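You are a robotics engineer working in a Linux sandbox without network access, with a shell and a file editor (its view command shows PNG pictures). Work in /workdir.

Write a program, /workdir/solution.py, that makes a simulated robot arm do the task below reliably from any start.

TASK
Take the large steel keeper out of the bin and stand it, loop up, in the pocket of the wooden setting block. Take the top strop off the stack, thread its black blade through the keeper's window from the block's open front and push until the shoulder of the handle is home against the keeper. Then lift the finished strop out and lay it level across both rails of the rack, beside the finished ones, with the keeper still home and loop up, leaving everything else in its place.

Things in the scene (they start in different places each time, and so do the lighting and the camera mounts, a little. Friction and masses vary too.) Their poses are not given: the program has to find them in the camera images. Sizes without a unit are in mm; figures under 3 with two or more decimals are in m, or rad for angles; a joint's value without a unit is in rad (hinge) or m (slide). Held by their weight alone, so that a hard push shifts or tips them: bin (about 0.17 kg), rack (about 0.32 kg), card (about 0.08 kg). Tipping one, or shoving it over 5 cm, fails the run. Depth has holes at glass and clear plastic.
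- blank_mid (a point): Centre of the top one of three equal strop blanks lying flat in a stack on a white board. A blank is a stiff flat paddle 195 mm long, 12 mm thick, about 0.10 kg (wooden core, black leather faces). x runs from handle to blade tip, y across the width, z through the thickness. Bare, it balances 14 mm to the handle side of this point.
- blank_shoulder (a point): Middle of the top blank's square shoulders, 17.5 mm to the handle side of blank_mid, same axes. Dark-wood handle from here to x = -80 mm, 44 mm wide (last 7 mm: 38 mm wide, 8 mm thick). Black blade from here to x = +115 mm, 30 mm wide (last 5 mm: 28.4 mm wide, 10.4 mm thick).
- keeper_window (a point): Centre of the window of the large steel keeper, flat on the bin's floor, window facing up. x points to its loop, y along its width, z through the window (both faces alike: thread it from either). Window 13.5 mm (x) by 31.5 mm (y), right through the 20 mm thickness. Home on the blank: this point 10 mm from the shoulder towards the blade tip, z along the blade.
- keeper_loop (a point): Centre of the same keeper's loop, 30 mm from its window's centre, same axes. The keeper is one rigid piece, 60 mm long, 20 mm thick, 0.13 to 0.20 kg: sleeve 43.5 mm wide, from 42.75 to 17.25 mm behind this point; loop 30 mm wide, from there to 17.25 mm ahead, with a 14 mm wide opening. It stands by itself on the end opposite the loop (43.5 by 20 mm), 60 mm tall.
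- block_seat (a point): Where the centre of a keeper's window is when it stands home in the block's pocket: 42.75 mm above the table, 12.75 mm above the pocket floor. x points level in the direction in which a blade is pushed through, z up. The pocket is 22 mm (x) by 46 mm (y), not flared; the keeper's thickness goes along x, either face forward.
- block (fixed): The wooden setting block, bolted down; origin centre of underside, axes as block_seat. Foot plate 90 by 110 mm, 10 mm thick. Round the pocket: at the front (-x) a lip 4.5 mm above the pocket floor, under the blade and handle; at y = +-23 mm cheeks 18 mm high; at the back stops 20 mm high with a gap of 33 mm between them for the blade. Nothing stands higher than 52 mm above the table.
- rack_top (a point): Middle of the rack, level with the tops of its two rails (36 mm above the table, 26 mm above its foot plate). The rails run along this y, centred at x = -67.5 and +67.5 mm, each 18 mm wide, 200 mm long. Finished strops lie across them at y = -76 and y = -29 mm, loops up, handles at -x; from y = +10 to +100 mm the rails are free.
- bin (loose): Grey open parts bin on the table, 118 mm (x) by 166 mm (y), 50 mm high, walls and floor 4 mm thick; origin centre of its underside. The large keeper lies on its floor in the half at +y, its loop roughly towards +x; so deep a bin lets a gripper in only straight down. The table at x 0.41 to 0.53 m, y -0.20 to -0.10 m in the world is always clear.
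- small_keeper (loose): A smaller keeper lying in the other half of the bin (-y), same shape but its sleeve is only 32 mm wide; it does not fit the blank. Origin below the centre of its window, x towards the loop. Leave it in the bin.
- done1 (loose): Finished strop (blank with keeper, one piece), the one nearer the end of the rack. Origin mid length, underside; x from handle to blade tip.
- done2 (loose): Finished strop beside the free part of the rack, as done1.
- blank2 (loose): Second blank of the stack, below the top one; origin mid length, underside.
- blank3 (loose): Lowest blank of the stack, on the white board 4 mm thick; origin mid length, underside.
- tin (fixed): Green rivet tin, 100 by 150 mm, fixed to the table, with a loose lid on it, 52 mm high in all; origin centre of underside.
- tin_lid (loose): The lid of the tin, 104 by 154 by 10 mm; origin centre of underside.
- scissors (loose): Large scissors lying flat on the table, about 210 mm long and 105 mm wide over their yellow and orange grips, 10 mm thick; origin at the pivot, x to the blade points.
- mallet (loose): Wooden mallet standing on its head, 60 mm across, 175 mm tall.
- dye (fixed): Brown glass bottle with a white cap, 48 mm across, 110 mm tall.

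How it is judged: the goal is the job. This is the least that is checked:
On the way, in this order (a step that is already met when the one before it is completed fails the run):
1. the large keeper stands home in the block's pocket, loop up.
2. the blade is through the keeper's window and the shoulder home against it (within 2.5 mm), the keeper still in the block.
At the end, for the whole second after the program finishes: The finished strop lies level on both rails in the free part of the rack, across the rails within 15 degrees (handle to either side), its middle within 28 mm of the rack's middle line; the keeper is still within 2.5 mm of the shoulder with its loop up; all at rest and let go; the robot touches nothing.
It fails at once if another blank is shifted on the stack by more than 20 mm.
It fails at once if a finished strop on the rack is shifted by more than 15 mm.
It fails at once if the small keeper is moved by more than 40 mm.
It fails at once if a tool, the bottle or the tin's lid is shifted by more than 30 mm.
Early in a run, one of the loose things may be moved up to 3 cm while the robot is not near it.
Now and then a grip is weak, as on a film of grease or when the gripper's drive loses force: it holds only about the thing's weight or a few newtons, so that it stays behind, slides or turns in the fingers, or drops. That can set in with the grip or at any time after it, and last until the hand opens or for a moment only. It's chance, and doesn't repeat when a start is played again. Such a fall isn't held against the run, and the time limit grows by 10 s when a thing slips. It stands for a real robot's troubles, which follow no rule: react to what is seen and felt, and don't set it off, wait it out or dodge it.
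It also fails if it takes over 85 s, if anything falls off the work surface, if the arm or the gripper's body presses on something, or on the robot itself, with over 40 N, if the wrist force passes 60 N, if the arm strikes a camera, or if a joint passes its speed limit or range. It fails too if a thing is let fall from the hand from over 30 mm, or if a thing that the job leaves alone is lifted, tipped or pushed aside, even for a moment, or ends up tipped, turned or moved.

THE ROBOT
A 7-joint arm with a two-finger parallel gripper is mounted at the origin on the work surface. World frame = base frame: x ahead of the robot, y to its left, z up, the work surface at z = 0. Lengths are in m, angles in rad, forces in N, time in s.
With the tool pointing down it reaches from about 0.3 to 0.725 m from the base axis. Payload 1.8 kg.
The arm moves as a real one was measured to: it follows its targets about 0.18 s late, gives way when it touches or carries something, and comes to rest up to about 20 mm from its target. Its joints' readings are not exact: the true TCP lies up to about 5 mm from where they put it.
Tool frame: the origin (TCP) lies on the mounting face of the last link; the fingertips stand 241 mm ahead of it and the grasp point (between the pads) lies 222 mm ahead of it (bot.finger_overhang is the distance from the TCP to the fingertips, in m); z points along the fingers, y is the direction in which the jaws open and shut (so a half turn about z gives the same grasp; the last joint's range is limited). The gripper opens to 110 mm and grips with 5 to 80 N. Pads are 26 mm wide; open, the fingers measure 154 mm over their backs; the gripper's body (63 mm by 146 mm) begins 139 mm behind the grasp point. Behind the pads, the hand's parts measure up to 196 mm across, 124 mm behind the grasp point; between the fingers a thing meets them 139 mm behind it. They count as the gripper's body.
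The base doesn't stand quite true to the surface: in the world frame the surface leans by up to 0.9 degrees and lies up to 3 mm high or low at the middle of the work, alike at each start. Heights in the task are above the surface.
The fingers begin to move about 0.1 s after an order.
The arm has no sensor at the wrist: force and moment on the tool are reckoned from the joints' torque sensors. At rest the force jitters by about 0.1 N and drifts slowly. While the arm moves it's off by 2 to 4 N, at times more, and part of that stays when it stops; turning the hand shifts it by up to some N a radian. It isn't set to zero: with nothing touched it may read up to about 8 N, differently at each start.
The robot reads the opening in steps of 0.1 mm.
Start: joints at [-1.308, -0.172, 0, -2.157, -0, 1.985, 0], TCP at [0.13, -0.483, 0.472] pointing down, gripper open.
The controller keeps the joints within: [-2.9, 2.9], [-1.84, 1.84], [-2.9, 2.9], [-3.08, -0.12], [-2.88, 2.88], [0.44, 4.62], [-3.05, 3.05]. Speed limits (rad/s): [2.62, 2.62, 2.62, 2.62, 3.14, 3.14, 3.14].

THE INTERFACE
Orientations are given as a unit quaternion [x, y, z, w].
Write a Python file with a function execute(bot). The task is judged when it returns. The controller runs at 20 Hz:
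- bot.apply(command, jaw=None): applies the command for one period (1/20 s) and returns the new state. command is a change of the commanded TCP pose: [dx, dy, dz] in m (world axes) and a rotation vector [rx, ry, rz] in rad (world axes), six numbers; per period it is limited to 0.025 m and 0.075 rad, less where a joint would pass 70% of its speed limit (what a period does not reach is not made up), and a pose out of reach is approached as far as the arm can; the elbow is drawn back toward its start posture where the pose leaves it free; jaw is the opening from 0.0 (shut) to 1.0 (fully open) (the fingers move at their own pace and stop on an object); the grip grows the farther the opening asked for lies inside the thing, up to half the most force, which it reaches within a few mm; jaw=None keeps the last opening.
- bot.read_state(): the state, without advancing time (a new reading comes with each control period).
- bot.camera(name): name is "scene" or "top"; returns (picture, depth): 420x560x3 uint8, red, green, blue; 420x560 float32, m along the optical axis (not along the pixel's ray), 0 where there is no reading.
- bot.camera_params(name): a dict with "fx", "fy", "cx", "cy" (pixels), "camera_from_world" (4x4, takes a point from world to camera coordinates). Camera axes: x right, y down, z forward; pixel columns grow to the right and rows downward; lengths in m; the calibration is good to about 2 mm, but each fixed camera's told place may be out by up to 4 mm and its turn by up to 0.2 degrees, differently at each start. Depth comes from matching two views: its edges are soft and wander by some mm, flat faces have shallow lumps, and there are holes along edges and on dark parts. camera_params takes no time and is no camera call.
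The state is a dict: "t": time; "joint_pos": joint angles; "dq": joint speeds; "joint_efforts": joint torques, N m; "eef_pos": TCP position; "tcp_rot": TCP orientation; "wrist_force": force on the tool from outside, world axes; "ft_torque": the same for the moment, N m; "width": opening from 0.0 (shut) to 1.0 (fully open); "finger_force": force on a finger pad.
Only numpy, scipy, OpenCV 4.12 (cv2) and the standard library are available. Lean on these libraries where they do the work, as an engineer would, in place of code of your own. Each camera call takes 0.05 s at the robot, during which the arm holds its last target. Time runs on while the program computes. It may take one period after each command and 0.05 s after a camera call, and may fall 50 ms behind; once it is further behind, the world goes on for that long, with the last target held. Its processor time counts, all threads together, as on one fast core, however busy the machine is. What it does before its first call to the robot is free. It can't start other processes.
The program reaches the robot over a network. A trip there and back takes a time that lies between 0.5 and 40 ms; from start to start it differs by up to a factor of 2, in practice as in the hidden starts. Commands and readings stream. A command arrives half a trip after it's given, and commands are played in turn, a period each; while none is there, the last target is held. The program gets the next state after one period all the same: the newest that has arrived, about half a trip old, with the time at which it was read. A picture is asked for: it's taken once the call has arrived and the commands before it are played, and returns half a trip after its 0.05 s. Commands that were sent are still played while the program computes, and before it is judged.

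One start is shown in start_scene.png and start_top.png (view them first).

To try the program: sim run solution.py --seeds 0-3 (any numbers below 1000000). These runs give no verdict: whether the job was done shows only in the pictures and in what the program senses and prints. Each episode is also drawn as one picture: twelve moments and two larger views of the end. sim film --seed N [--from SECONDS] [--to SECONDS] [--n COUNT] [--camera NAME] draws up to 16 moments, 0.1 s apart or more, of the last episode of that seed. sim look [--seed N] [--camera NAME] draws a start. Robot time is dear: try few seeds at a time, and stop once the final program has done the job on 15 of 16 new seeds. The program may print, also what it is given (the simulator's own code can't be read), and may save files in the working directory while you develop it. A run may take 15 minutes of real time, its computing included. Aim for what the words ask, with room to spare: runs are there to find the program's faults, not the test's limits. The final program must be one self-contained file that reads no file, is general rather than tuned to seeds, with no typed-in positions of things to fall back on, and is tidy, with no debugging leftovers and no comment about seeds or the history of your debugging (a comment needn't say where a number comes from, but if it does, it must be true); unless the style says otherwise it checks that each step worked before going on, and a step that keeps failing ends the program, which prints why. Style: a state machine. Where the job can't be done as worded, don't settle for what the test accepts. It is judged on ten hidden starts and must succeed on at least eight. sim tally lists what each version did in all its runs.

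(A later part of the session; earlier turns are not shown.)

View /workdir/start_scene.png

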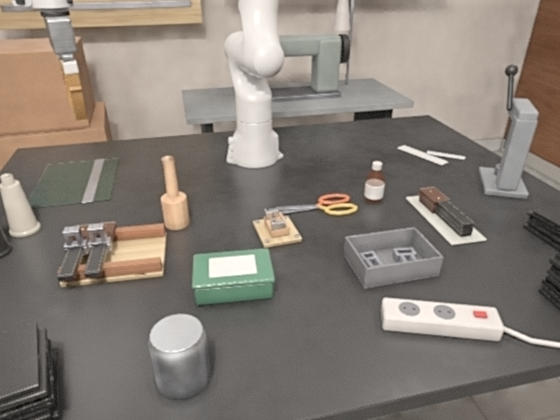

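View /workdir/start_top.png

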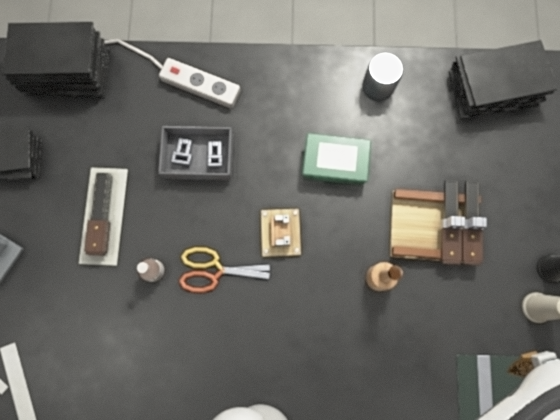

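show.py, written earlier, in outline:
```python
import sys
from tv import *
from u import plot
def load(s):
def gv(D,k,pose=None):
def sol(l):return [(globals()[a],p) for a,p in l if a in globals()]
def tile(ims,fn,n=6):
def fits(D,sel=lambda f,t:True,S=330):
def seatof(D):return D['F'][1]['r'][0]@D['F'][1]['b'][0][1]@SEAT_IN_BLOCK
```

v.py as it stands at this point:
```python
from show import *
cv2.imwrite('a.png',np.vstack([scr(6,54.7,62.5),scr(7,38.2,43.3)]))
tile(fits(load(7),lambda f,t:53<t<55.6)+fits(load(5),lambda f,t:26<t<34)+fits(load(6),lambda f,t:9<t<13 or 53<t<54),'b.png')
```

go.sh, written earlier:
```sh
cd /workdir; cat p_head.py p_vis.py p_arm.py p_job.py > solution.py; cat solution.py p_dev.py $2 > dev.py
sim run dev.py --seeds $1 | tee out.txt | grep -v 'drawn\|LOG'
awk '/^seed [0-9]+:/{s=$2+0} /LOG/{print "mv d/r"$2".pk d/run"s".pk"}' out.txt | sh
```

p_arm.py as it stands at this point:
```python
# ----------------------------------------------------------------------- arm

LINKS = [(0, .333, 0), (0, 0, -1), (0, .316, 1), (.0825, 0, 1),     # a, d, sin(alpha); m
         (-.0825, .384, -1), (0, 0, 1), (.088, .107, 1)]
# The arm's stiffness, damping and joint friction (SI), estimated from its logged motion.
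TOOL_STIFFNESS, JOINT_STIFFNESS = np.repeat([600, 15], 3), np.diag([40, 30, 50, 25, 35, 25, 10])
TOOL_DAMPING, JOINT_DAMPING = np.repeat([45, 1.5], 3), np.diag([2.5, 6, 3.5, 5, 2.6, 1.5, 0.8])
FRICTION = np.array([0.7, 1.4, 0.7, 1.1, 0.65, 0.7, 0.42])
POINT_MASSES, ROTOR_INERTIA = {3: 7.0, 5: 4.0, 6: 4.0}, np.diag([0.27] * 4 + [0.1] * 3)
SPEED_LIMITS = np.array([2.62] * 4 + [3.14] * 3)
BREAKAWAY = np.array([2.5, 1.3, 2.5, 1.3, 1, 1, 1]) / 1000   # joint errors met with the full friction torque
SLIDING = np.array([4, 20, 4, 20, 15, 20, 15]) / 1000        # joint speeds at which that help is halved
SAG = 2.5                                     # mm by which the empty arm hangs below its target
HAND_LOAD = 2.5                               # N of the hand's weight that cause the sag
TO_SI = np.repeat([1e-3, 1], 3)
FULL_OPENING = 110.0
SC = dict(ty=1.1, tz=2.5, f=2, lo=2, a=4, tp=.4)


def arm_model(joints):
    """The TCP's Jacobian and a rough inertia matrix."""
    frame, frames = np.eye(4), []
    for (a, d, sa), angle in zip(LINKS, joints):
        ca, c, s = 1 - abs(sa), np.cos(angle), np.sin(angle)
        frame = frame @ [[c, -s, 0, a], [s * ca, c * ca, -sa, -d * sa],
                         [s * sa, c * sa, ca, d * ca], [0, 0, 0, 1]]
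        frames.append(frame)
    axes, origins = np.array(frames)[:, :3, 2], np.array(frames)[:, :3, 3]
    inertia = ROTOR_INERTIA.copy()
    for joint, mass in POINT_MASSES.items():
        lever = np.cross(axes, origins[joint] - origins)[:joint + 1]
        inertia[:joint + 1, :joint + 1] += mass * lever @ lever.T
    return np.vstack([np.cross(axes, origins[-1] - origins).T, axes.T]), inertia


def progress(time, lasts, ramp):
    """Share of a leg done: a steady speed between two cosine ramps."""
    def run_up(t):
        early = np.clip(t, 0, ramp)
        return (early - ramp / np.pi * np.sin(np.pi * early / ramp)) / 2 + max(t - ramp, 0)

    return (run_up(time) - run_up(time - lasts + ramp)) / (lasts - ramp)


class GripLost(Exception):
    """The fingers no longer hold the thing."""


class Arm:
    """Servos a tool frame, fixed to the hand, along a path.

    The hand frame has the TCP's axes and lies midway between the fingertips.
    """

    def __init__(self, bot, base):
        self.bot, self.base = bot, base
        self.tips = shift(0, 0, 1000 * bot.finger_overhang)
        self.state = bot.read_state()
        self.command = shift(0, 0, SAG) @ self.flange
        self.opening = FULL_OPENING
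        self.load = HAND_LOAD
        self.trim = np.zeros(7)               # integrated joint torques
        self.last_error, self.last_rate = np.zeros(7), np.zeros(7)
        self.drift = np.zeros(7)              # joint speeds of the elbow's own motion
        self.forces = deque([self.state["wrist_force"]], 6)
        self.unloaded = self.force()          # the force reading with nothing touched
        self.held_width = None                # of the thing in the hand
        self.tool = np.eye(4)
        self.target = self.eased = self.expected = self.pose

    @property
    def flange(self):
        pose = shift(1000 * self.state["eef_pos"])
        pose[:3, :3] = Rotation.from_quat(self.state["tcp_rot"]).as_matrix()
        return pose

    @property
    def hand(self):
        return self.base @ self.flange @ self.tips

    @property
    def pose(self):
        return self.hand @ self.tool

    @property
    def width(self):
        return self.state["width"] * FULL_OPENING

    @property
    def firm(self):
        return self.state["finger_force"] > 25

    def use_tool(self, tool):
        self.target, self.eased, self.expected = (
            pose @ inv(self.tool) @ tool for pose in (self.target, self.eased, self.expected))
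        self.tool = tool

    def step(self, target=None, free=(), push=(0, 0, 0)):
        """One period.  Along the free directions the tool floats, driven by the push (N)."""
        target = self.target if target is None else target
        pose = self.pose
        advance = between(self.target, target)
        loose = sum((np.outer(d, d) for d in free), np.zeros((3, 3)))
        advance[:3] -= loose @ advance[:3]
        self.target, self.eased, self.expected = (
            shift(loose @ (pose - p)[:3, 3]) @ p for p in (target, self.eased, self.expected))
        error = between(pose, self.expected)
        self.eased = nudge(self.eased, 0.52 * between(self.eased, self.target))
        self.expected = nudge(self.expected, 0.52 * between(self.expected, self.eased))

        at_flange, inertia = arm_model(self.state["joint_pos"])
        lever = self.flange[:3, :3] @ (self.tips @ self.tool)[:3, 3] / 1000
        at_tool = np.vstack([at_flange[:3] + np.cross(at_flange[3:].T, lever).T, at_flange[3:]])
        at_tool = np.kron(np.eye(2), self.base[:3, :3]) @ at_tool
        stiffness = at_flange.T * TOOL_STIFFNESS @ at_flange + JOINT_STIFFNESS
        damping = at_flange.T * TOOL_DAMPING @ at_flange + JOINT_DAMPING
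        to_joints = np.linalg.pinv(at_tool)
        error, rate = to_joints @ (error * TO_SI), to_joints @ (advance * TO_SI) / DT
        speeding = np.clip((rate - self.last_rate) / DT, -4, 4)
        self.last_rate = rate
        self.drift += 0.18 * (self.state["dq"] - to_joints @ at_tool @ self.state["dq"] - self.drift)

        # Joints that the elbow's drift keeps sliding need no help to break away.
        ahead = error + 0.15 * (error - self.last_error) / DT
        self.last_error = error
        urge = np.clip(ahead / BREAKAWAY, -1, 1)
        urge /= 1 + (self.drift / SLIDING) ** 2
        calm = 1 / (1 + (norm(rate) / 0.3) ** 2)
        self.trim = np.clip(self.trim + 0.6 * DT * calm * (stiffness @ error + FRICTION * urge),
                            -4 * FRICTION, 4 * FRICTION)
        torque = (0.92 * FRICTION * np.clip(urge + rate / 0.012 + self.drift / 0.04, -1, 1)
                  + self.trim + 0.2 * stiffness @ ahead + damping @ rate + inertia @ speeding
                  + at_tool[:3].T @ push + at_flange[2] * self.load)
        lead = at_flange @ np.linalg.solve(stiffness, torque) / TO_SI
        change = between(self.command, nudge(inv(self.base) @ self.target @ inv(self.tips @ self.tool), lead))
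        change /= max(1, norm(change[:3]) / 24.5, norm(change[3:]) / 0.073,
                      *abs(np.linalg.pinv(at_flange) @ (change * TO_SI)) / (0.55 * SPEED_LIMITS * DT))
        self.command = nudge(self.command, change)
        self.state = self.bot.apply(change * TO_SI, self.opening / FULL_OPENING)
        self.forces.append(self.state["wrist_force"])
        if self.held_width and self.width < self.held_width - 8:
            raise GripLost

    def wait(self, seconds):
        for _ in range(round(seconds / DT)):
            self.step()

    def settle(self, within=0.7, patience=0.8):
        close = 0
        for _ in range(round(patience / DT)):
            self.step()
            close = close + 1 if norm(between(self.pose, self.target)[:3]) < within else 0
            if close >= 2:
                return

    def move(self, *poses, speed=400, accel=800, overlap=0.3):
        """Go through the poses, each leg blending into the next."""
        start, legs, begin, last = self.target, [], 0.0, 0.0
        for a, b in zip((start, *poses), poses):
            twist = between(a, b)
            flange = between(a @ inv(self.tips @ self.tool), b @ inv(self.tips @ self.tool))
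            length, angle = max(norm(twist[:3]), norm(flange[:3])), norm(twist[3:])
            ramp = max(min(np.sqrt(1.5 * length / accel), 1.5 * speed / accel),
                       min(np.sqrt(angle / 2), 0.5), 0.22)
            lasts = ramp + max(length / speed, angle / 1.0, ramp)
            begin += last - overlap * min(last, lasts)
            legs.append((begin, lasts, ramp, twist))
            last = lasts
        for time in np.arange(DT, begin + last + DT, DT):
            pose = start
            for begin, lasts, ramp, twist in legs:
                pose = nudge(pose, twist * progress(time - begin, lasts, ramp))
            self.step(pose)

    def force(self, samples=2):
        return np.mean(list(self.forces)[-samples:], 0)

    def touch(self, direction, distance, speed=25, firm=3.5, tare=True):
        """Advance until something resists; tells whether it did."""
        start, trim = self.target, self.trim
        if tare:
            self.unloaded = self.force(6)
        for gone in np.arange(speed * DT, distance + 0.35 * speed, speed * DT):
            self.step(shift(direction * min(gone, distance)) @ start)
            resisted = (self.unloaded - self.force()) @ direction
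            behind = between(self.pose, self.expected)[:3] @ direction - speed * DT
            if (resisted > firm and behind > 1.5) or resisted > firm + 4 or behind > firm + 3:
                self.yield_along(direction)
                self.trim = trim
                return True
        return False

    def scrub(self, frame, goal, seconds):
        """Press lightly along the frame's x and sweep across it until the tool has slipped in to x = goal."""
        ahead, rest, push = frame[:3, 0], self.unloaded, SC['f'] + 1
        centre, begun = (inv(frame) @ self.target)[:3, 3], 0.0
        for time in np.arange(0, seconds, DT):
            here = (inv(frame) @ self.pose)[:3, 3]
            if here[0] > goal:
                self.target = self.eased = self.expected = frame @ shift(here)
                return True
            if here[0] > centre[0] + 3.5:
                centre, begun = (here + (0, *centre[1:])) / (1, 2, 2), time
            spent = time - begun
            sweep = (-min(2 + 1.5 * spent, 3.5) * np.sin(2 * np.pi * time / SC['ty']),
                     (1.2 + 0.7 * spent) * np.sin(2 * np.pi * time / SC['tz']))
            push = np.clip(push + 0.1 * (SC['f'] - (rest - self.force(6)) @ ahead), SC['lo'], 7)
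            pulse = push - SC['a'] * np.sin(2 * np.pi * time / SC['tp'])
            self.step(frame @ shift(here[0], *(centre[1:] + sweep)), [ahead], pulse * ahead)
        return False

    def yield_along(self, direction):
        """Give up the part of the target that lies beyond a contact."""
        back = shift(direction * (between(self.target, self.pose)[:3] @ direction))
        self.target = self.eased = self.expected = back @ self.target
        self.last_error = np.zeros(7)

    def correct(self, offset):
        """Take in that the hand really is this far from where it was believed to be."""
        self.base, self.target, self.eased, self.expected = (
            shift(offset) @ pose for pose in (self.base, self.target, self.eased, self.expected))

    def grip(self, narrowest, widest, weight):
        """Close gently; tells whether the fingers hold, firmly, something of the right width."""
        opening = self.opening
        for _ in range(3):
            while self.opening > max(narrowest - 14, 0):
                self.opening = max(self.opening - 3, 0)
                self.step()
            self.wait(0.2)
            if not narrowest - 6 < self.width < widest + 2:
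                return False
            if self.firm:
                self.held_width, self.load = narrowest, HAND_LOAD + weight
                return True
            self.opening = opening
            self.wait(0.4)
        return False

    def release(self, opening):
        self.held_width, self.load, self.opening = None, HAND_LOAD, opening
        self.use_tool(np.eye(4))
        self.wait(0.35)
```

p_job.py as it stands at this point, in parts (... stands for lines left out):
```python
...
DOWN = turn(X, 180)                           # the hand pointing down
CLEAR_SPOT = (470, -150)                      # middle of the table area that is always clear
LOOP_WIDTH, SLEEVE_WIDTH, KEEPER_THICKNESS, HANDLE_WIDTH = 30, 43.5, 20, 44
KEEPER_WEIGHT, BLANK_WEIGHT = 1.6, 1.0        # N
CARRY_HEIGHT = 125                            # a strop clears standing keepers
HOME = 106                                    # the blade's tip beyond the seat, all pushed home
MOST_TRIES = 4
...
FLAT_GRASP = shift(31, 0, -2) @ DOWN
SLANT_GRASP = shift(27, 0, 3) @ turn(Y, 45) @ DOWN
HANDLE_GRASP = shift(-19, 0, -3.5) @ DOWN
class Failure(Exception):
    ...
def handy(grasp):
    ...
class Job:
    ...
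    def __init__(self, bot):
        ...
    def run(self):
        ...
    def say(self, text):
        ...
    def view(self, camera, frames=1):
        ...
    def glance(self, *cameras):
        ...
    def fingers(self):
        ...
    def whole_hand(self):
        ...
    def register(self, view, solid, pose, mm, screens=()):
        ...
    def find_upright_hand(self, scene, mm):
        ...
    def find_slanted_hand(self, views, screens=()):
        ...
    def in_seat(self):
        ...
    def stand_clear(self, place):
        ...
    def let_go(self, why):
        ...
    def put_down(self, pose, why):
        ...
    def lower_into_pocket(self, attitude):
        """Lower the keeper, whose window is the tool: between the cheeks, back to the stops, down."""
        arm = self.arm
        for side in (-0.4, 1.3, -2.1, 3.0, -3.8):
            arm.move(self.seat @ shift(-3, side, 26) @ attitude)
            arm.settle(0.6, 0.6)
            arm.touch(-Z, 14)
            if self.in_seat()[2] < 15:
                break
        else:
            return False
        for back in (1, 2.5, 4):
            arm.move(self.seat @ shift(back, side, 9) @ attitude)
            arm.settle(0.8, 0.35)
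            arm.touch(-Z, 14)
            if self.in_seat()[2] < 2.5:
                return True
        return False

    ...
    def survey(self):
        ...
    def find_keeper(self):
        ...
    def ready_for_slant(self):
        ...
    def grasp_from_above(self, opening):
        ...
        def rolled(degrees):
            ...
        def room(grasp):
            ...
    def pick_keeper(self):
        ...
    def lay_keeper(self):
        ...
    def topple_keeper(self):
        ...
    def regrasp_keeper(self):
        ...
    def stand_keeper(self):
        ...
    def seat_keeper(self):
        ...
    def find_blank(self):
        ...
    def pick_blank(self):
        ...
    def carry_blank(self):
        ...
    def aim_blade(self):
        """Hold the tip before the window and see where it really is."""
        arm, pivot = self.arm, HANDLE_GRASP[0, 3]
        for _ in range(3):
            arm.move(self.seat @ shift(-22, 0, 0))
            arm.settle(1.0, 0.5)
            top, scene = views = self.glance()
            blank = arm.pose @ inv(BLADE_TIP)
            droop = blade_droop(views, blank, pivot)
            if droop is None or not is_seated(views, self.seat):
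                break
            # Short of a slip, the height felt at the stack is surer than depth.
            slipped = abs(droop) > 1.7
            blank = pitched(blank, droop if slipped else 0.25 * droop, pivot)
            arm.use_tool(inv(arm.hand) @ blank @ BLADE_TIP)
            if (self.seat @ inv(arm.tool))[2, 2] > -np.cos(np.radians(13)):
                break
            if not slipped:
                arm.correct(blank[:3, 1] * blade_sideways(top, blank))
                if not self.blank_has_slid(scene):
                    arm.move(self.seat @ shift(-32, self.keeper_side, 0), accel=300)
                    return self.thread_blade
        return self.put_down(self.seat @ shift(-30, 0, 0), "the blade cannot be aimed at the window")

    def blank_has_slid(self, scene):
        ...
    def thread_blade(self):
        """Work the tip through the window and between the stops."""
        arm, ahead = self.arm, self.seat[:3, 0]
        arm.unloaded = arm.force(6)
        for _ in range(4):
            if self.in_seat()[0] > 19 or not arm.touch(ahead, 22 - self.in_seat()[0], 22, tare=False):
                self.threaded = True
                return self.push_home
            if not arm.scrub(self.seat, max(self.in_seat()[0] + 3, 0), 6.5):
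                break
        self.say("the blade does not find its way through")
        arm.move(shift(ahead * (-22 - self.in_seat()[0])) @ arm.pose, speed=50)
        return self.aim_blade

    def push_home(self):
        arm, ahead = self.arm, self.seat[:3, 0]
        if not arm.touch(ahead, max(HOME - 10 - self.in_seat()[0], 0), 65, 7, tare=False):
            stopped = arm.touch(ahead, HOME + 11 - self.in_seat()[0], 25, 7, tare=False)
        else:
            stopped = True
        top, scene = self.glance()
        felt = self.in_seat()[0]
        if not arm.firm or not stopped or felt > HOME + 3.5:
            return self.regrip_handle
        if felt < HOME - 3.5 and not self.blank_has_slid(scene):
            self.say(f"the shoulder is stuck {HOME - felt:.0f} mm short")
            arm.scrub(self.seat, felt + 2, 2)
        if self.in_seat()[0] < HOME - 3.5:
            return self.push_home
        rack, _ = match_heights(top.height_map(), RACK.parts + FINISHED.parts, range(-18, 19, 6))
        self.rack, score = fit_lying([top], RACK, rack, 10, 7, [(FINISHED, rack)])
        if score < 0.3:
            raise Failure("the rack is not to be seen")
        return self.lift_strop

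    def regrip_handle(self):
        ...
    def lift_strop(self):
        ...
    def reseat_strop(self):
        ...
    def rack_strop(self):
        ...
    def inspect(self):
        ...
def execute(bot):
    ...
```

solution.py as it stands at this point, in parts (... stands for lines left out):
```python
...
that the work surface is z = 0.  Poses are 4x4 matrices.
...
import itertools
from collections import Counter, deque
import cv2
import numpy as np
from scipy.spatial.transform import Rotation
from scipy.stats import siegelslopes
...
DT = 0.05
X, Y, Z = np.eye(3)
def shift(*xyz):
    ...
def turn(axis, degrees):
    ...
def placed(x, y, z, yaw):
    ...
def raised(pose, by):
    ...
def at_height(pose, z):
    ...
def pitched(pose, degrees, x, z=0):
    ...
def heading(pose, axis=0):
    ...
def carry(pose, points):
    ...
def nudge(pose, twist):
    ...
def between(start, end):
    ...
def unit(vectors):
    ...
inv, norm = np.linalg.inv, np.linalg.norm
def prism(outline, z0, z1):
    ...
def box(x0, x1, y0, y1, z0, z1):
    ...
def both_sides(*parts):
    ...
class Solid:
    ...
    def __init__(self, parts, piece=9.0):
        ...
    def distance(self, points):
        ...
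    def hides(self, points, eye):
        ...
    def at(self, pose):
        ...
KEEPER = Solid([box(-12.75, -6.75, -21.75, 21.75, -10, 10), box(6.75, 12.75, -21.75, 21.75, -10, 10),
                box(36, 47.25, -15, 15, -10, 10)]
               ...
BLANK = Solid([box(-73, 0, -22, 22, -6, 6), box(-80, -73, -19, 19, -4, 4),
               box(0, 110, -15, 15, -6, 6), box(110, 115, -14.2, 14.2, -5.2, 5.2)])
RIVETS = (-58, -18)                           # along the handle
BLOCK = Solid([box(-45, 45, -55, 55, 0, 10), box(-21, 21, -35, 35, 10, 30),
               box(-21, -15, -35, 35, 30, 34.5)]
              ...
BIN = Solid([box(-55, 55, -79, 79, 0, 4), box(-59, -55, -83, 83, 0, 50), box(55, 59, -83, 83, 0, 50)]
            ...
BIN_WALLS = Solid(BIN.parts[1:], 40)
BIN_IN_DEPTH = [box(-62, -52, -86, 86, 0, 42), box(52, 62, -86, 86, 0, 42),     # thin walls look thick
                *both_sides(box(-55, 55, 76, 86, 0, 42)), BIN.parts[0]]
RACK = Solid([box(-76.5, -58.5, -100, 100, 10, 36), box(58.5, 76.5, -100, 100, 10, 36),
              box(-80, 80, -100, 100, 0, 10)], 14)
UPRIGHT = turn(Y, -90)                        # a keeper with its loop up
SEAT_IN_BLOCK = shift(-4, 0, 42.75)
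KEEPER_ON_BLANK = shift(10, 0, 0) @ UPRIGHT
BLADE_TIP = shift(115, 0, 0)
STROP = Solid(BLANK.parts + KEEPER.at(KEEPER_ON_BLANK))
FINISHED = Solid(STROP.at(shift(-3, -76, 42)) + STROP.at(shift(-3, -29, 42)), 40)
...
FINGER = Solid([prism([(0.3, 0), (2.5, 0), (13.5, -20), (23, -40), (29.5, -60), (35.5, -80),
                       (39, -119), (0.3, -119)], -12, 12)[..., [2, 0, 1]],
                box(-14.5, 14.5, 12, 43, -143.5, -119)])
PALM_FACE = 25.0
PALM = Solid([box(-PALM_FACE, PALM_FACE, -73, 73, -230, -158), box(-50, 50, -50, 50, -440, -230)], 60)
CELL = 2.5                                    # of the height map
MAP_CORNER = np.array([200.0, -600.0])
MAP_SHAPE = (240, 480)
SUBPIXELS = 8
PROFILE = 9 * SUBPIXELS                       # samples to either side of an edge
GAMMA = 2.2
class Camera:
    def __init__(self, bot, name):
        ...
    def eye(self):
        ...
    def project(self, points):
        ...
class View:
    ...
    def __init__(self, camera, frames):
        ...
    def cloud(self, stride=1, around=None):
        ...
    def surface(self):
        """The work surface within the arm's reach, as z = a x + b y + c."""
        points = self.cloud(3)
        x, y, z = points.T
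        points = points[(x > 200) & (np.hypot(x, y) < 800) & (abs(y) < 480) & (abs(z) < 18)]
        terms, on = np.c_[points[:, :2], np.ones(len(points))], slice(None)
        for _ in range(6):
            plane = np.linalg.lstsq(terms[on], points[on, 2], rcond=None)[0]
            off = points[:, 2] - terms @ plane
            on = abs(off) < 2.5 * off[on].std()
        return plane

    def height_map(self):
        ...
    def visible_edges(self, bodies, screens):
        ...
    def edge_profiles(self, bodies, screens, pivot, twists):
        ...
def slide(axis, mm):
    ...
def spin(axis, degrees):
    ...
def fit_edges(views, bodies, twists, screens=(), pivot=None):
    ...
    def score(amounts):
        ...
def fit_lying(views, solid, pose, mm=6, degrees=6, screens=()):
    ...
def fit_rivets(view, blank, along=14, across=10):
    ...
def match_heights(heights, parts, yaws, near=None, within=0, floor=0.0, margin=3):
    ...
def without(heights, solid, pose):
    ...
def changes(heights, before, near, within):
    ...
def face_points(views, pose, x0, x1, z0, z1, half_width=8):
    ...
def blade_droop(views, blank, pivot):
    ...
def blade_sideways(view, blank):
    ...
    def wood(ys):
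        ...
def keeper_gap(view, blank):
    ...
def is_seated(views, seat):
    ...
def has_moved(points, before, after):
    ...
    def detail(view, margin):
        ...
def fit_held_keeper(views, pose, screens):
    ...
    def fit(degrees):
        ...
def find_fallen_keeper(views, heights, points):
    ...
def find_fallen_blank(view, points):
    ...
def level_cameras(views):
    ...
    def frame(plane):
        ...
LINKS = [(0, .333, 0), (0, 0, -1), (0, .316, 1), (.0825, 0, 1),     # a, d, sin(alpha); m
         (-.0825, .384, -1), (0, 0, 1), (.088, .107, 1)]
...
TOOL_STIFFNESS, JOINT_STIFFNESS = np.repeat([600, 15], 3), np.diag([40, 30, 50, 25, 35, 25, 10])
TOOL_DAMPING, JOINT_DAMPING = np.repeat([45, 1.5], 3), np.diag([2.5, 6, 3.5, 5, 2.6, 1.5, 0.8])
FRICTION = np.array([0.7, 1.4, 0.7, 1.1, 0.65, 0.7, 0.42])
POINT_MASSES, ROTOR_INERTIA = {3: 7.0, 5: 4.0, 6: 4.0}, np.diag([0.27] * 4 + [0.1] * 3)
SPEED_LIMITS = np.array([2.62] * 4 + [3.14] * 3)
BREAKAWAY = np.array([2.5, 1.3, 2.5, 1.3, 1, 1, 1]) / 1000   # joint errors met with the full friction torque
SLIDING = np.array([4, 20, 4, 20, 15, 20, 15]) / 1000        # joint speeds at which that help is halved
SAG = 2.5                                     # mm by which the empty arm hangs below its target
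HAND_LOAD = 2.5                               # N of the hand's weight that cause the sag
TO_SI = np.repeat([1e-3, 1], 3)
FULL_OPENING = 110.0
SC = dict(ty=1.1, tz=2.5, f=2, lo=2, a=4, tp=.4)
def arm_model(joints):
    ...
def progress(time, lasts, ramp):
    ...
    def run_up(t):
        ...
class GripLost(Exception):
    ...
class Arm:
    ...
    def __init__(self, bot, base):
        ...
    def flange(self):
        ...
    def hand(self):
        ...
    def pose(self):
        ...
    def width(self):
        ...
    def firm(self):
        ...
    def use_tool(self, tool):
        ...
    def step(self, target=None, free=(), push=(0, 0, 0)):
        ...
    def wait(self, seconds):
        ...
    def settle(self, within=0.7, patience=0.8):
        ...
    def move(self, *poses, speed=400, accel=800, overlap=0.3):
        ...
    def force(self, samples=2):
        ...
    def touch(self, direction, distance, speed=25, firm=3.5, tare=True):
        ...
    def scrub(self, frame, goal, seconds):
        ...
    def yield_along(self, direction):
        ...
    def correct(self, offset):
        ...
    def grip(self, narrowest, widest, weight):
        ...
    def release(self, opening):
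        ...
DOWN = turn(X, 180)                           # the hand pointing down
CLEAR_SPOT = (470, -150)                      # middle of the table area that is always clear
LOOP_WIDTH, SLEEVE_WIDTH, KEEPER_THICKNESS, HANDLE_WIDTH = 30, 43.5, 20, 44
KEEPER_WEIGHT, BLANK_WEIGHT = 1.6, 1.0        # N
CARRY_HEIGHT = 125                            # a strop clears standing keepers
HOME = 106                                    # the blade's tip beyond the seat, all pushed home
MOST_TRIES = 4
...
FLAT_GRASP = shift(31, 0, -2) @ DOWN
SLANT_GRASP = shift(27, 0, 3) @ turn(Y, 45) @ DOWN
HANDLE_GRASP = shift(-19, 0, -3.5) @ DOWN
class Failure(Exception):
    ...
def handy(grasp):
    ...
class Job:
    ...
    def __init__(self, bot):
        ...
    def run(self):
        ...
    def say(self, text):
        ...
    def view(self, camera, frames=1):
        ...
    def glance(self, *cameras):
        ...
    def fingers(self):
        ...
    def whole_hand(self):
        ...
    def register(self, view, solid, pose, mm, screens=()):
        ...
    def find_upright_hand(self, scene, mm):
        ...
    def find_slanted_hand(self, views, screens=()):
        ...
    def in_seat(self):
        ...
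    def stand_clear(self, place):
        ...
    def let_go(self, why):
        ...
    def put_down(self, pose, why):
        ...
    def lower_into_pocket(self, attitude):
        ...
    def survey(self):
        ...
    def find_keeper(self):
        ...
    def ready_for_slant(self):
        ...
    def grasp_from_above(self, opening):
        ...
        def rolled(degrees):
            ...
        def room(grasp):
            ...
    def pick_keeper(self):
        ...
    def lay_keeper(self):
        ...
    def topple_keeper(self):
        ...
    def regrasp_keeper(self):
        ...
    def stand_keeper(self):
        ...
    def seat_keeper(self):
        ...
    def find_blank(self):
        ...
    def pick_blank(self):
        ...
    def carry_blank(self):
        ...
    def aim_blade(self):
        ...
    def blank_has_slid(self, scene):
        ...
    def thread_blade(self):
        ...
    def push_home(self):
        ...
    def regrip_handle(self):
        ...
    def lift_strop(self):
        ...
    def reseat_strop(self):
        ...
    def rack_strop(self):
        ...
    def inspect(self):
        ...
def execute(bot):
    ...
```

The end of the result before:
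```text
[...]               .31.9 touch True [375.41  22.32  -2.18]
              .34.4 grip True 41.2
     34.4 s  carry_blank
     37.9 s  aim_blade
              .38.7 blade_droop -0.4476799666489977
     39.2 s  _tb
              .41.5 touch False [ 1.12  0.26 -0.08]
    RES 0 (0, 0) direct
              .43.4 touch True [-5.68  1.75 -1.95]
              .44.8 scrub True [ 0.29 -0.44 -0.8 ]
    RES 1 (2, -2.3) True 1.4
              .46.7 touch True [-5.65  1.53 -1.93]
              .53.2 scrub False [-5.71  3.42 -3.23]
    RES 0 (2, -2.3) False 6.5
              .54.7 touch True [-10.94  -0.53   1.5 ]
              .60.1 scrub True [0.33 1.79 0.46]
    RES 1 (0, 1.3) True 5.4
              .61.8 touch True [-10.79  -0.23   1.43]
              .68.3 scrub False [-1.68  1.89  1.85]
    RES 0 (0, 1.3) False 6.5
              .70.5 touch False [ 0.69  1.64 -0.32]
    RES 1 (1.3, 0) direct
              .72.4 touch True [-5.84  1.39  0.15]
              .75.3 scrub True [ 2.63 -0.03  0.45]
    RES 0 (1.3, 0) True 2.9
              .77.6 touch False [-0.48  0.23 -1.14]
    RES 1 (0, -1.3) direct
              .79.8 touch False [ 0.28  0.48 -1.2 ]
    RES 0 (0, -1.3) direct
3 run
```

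```bash
cd /workdir; cat > v.py <<'E'
from show import *
cv2.imwrite('a.png',np.vstack([scr(8,42.6,71),scr(9,50.6,64),scr(9,74.3,82),scr(10,45.9,69)]))
E
python3 v.py
```

View /workdir/a.png

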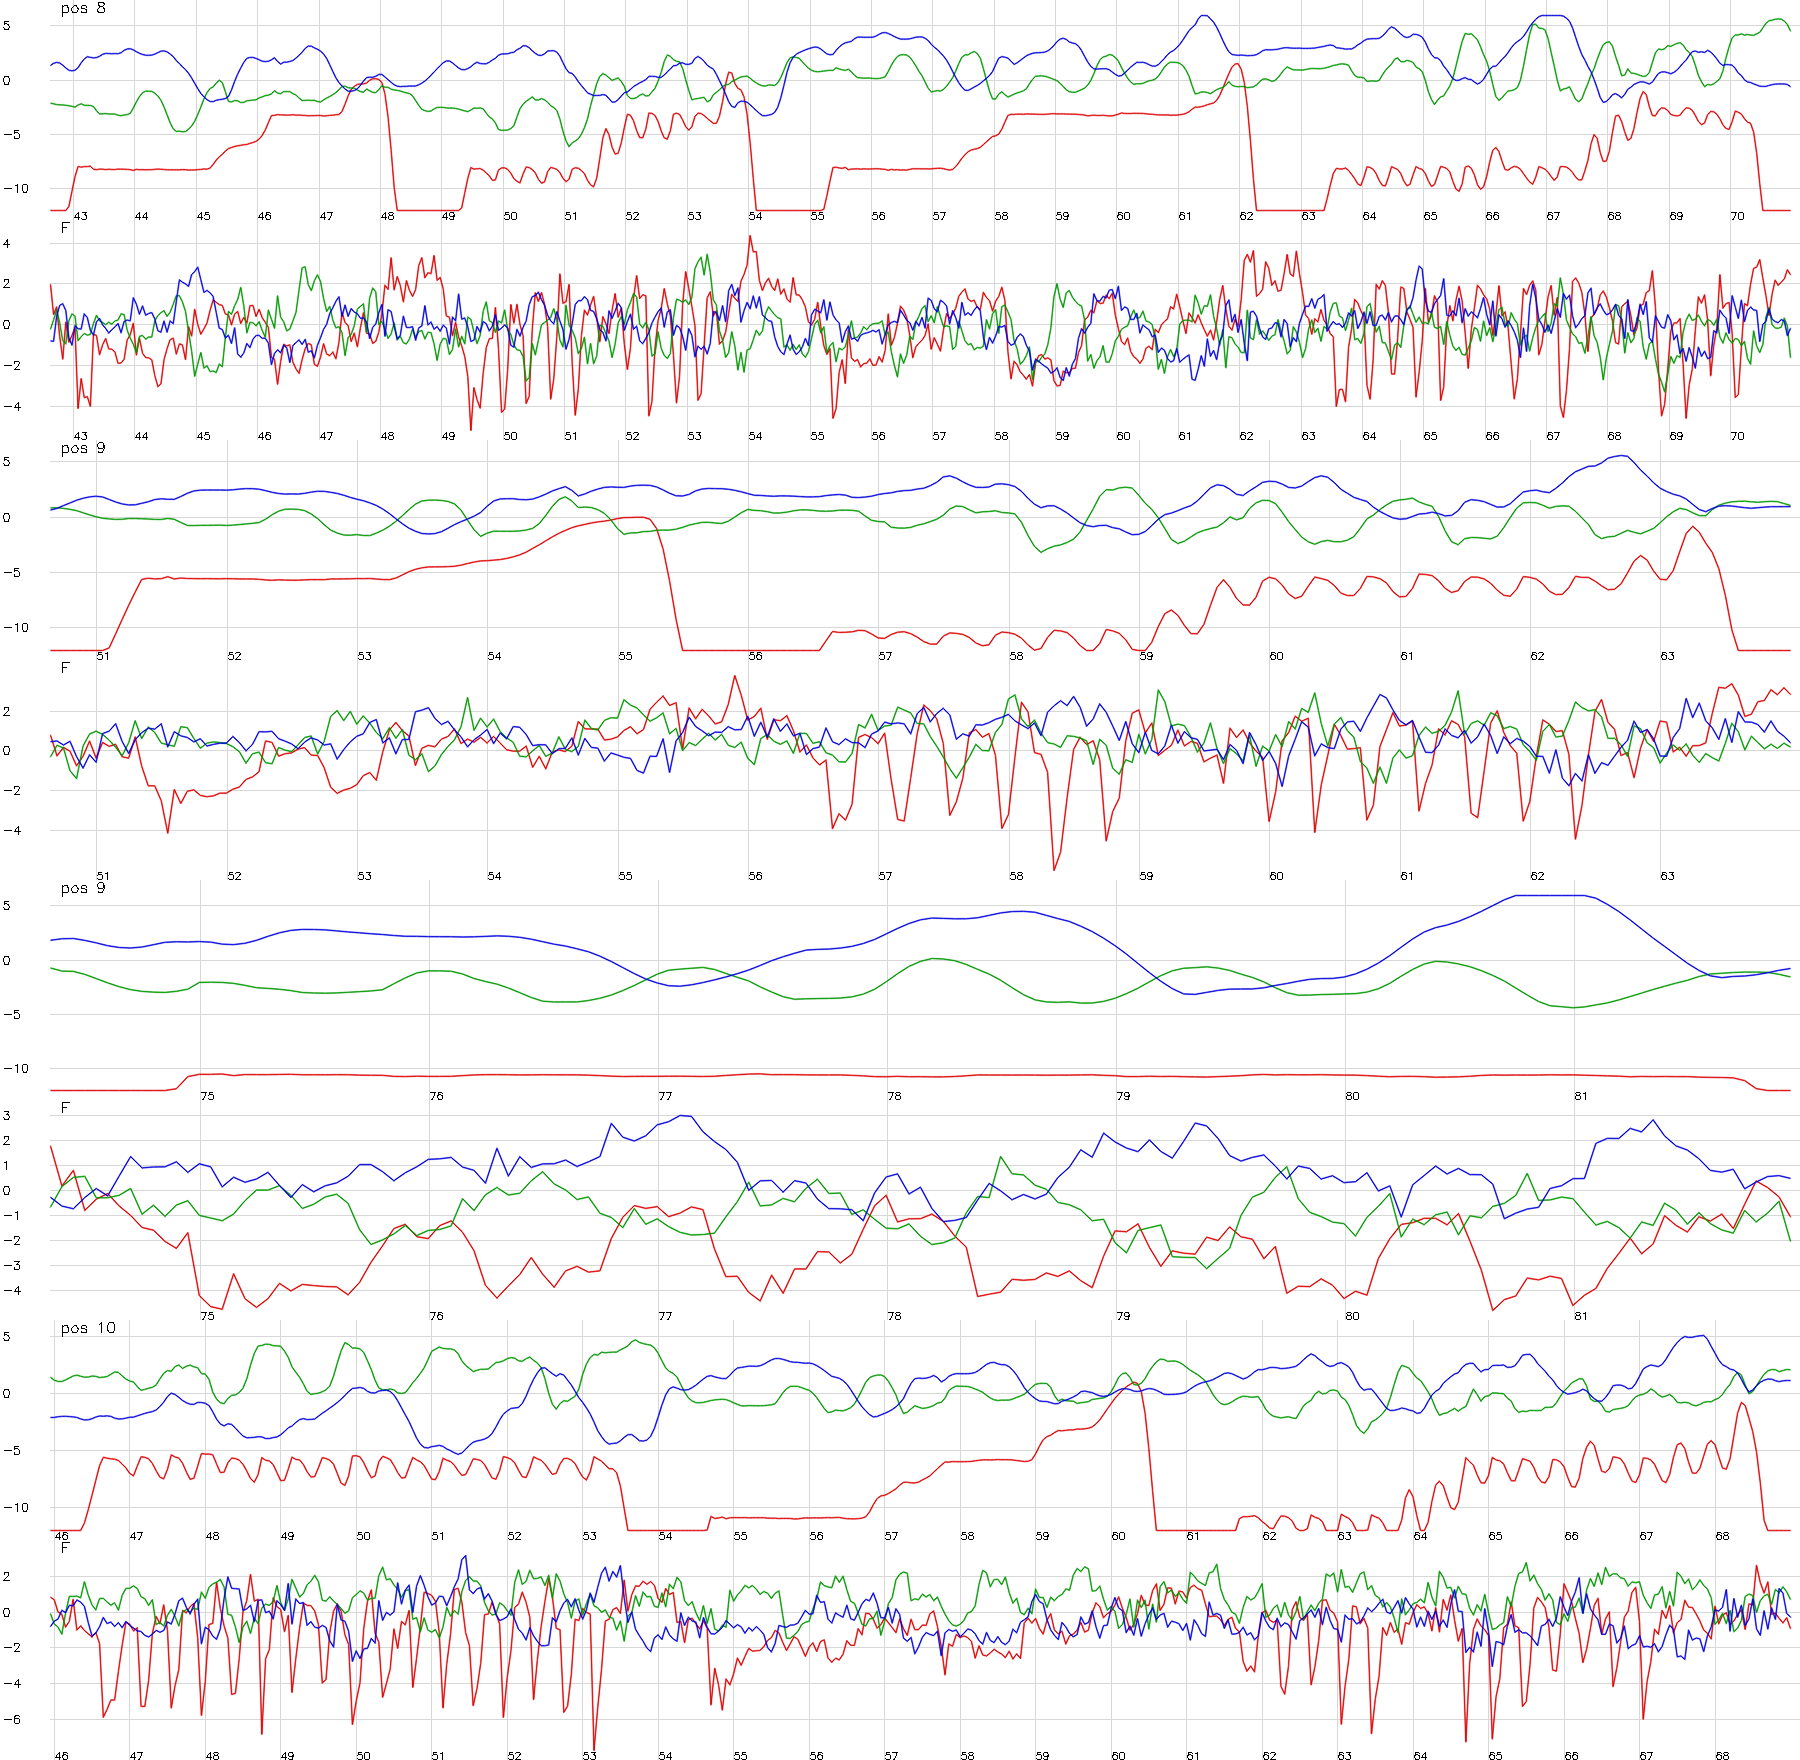

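```bash
cd /workdir; python3 - <<'E'
import re
s=open('p_arm.py').read()
a=s.index("    def scrub");b=s.index("    def yield_along")
s=s[:a]+'''    def scrub(self, frame, seconds):
        """Press lightly along the frame's x and sweep across it; tells whether the tool slipped in."""
        ahead, push = frame[:3, 0], 4.0
        stuck_at = (inv(frame) @ self.pose)[0, 3]
        centre = (inv(frame) @ self.target)[1:3, 3]
        for time in np.arange(0, seconds, DT):
            sweep = (-min(3.2 + 0.6 * time, 4.5) * np.sin(2 * np.pi * time / 0.95),
                     -(2.2 + 0.55 * time) * np.sin(2 * np.pi * time / 2.3))
            aim = frame @ shift(stuck_at, *(centre + sweep))
            push = np.clip(push + 0.1 * (2.3 - (self.unloaded - self.force(6)) @ ahead), 3.3, 7)
            self.step(aim, [ahead], push * ahead)
            if (inv(frame) @ self.pose)[0, 3] > stuck_at + 0.8:
                self.target = shift(0.75 * between(self.target, self.pose)[:3]) @ self.target
                self.yield_along(ahead)
                return True
        return False

'''+s[b:]
s=re.sub("SC = .*\n","",s)
open('p_arm.py','w').write(s)
s=open('p_job.py').read()
s=s.replace("arm.scrub(self.seat, max(self.in_seat()[0] + 3, 0), 6.5)","arm.scrub(self.seat, 5.5)").replace("arm.scrub(self.seat, felt + 2, 2)","arm.scrub(self.seat, 2)").replace("        for _ in range(4):\n            if self.in_seat","        for _ in range(6):\n            if self.in_seat").replace("for back in (1, 2.5, 4)","for back in (1.8, 3.3, 4.8)").replace("self.keeper_side, 0), accel","self.keeper_side, -0.3), accel")
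open('p_job.py','w').write(s)
E
cat > x_scrub.py <<'E'
def _tb(self):
    arm,ahead=self.arm,self.seat[:3,0]
    for j,o in enumerate([(0,-.3),(0,1.3),(-2.3,1),(2,-2.3),(1,2.5),(-1.5,-1.5),(0,-3),(2.5,0)]):
        if self.bot.read_state()['t']>77:return
        arm.move(self.seat@shift(-32 if j==0 else -22,*o),accel=300);arm.unloaded=arm.force(6);t=None;r=True
        for i in range(5):
            if not arm.touch(ahead,2-self.in_seat()[0],22,tare=False):break
            t=t or self.bot.read_state()['t'];r=arm.scrub(self.seat,5.5);t1=self.bot.read_state()['t']
            if not r:break
        print('RES',o,r,i,t and round(t1-t,1))
        arm.move(shift(ahead*(-20-self.in_seat()[0]))@arm.pose,accel=400)
Job.thread_blade=_tb
E
sh go.sh 11-13 x_scrub.py | grep -v 'correct\|find_\|survey'
```

```text
seed 11: ran (79.61 s, 0.57 s of it while the program computed)
  peaks (forces smoothed over 0.04 s; joint_speed as a share of its limit): {'wrist_N': 10.71, 'joint_speed': 0.52}
  printed:
      0.8 s  pick_keeper
              .6.6 grip True 29.7
      6.6 s  lay_keeper
              .10.5 touch False [156.96  38.14 -23.27]
              .11.1 touch True [157.4   39.4  -32.87]
     11.5 s  regrasp_keeper
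              .14.7 grip True 27.5
     15.2 s  stand_keeper
              .18.1 fit_held_keeper [-0.15 -1.03 -1.03 -0.03  0.    0.  ] 0.720253586769104
     18.1 s  seat_keeper
              .20.9 touch True [-3.83  0.93 17.86]
              .22.5 touch True [-3.61  0.36 17.6 ]
              .24.1 touch True [-3.88 -1.49 17.97]
              .26.0 touch False [-3.09  2.48 11.95]
              .27.4 touch True [0.89 3.84 0.19]
              .31.8 keeper_gap None
     31.8 s  pick_blank
              .35.6 touch True [-402.14  -22.71   -0.65]
              .38.0 grip True 41.2
     38.0 s  carry_blank
     41.5 s  aim_blade
              .42.6 blade_droop -0.7808412046905985
     43.1 s  _tb
              .44.9 touch True [-7.    0.48  0.53]
              .45.6 scrub True [-5.11  0.65 -2.76]
              .46.2 touch False [ 0.96  1.55 -2.87]
    RES (0, -0.3) True 1 0.7
              .48.0 touch True [-11.97  -0.57   1.75]
              .48.8 scrub True [-10.29   0.39  -2.1 ]
              .49.2 touch True [-6.9   1.3  -1.66]
              .49.5 scrub True [-5.84  0.34 -1.37]
              .50.2 touch False [ 1.17 -0.13 -1.83]
    RES (0, 1.3) True 2 1.5
              .51.9 touch True [-12.03  -2.41   2.13]
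              .52.7 scrub True [-11.11  -1.03  -1.81]
              .53.2 touch True [-6.84 -0.5  -1.39]
              .53.3 scrub True [-5.45 -0.2  -1.09]
              .54.0 touch False [ 0.88  0.05 -1.62]
    RES (-2.3, 1) True 2 1.4
              .56.0 touch True [-6.77  1.52 -1.71]
              .57.2 scrub True [-5.81  1.55 -1.6 ]
              .57.9 touch False [ 0.84  0.93 -2.  ]
    RES (2, -2.3) True 1 1.2
              .59.7 touch True [-12.05   0.48   2.9 ]
              .62.8 scrub True [-10.71  -0.05  -0.82]
              .63.2 touch True [-6.91 -1.22 -1.12]
              .63.4 scrub True [-6.04 -0.83 -0.98]
              .64.1 touch False [ 1.25 -0.94 -1.09]
    RES (1, 2.5) True 2 3.7
              .66.0 touch True [-6.92 -1.6  -0.67]
              .66.8 scrub True [-5.91 -0.14 -4.3 ]
              .67.5 touch False [-0.03  0.82 -3.75]
    RES (-1.5, -1.5) True 1 0.8
              .69.1 touch True [-14.98  -0.16  -3.72]
              .69.4 scrub True [-12.74  -2.04  -3.21]
              .69.8 touch True [-11.89  -2.58  -3.09]
              .71.6 scrub True [-9.98 -0.24 -1.99]
              .72.5 touch False [ 1.31 -0.38 -1.85]
    RES (0, -3) True 2 2.5
              .74.3 touch True [-11.72   2.22   0.65]
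              .75.0 scrub True [-10.17   1.59  -2.56]
              .75.5 touch True [-6.77  3.01 -2.4 ]
              .76.9 scrub True [-5.84  0.27 -2.72]
              .77.6 touch False [-0.26  0.02 -2.53]
    RES (2.5, 0) True 2 2.6
seed 12: ran (79.04 s, 0.57 s of it while the program computed)
  peaks (forces smoothed over 0.04 s; joint_speed as a share of its limit): {'wrist_N': 8.62, 'joint_speed': 0.53}
  printed:
      0.7 s  pick_keeper
              .6.3 grip True 29.1
      6.3 s  lay_keeper
              .10.4 touch False [183.33  23.26 -22.76]
              .11.0 touch True [183.71  23.67 -33.52]
     11.3 s  regrasp_keeper
              .14.9 grip True 27.5
     15.3 s  stand_keeper
              .18.2 fit_held_keeper [-0.21 -2.21 -0.27 -0.    0.    0.  ] 0.5552845597267151
     18.2 s  seat_keeper
              .21.3 touch False [-2.82  0.43 12.06]
              .22.7 touch True [0.39 0.45 0.64]
              .27.1 keeper_gap None
     27.1 s  pick_blank
              .30.3 touch True [412.23  40.45  -1.24]
              .32.7 grip True 41.2
     32.7 s  carry_blank
     36.4 s  aim_blade
              .37.1 blade_droop 0.5318501212267986
     37.7 s  _tb
              .39.5 touch True [-8.56  0.51 -0.13]
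              .42.3 scrub True [-7.02  2.89 -3.12]
              .42.8 touch True [-3.58  4.76 -2.92]
              .44.7 scrub True [-2.66  4.32 -1.68]
              .45.3 touch False [ 1.41  3.76 -1.33]
    RES (0, -0.3) True 2 5.2
              .47.2 touch True [-8.78  0.05  1.61]
              .52.7 scrub False [-8.8   0.8  -3.93]
    RES (0, 1.3) False 0 5.5
              .54.4 touch True [-8.76 -2.61  0.92]
              .59.9 scrub False [-8.86 -1.3  -4.1 ]
    RES (-2.3, 1) False 0 5.5
              .61.7 touch True [-8.67  1.77 -1.9 ]
              .63.6 scrub True [-7.03  4.44 -0.47]
              .64.3 touch False [ 0.92  4.54 -0.19]
    RES (2, -2.3) True 1 1.9
              .66.2 touch True [-8.79  0.78  3.03]
              .69.0 scrub True [-7.97  2.92 -0.14]
              .69.8 touch False [ 1.28  3.95 -0.39]
    RES (1, 2.5) True 1 2.8
              .71.7 touch True [-8.73 -1.26 -1.42]
              .77.2 scrub False [-8.87 -1.35 -5.97]
    RES (-1.5, -1.5) False 0 5.5
seed 13: ran (81.54 s, 0.6 s of it while the program computed)
  peaks (forces smoothed over 0.04 s; joint_speed as a share of its limit): {'wrist_N': 7.62, 'joint_speed': 0.52}
  printed:
      0.8 s  pick_keeper
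              .6.5 grip True 29.1
      6.5 s  lay_keeper
              .10.7 touch False [183.52  -6.48 -22.66]
              .11.4 touch True [184.15  -5.75 -34.58]
     11.7 s  regrasp_keeper
              .15.2 grip True 27.5
     15.7 s  stand_keeper
              .18.6 fit_held_keeper [-0.18 -2.7  -1.01 -0.03  0.    0.  ] 0.6268437504768372
     18.6 s  seat_keeper
              .21.7 touch False [-3.06  0.2  12.12]
              .23.0 touch True [0.88 0.57 2.06]
              .27.4 keeper_gap None
     27.4 s  pick_blank
              .30.7 touch True [407.7  -11.19  -2.79]
              .33.1 grip True 41.2
     33.1 s  carry_blank
     36.8 s  aim_blade
              .37.9 blade_droop -0.34932730111984245
     38.4 s  _tb
              .40.1 touch True [-9.32  0.25 -0.63]
              .40.4 scrub True [-7.64 -2.94 -1.91]
              .40.8 touch True [-4.41 -2.5  -1.45]
              .42.9 scrub True [-3.17 -4.59  0.37]
              .43.5 touch False [ 0.9  -3.95  0.15]
    RES (0, -0.3) True 2 2.8
              .45.3 touch True [-9.49 -0.78  1.49]
              .45.6 scrub True [-8.29 -2.41  1.2 ]
              .46.5 touch False [ 1.08 -3.4   0.61]
    RES (0, 1.3) True 1 0.4
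              .48.9 touch False [ 0.59 -2.3   1.02]
    RES (-2.3, 1) True 0 None
              .50.7 touch True [-9.49  1.48 -1.64]
              .56.2 scrub False [-9.66  2.5  -6.43]
    RES (2, -2.3) False 0 5.5
              .58.0 touch True [-9.55  0.3   2.22]
              .63.1 scrub True [-8.35 -3.5  -1.61]
              .63.9 touch False [ 1.09 -3.35 -1.64]
    RES (1, 2.5) True 1 5.1
              .66.1 touch True [-4.22 -1.59 -1.22]
              .66.4 scrub True [-2.64 -3.21 -1.05]
              .67.0 touch False [ 1.21 -3.51 -1.46]
    RES (-1.5, -1.5) True 1 0.3
              .68.8 touch True [-9.56 -0.6  -2.55]
              .69.2 scrub True [-7.94 -2.69 -3.25]
              .69.7 touch True [-4.55 -2.57 -2.68]
              .71.8 scrub True [-3.33 -4.41 -1.18]
              .72.3 touch False [ 0.91 -3.81 -1.65]
    RES (0, -3) True 2 3.0
              .74.2 touch True [-9.56  2.17  0.27]
              .79.7 scrub False [-9.61  3.18 -4.9 ]
    RES (2.5, 0) False 0 5.5
3 run
```

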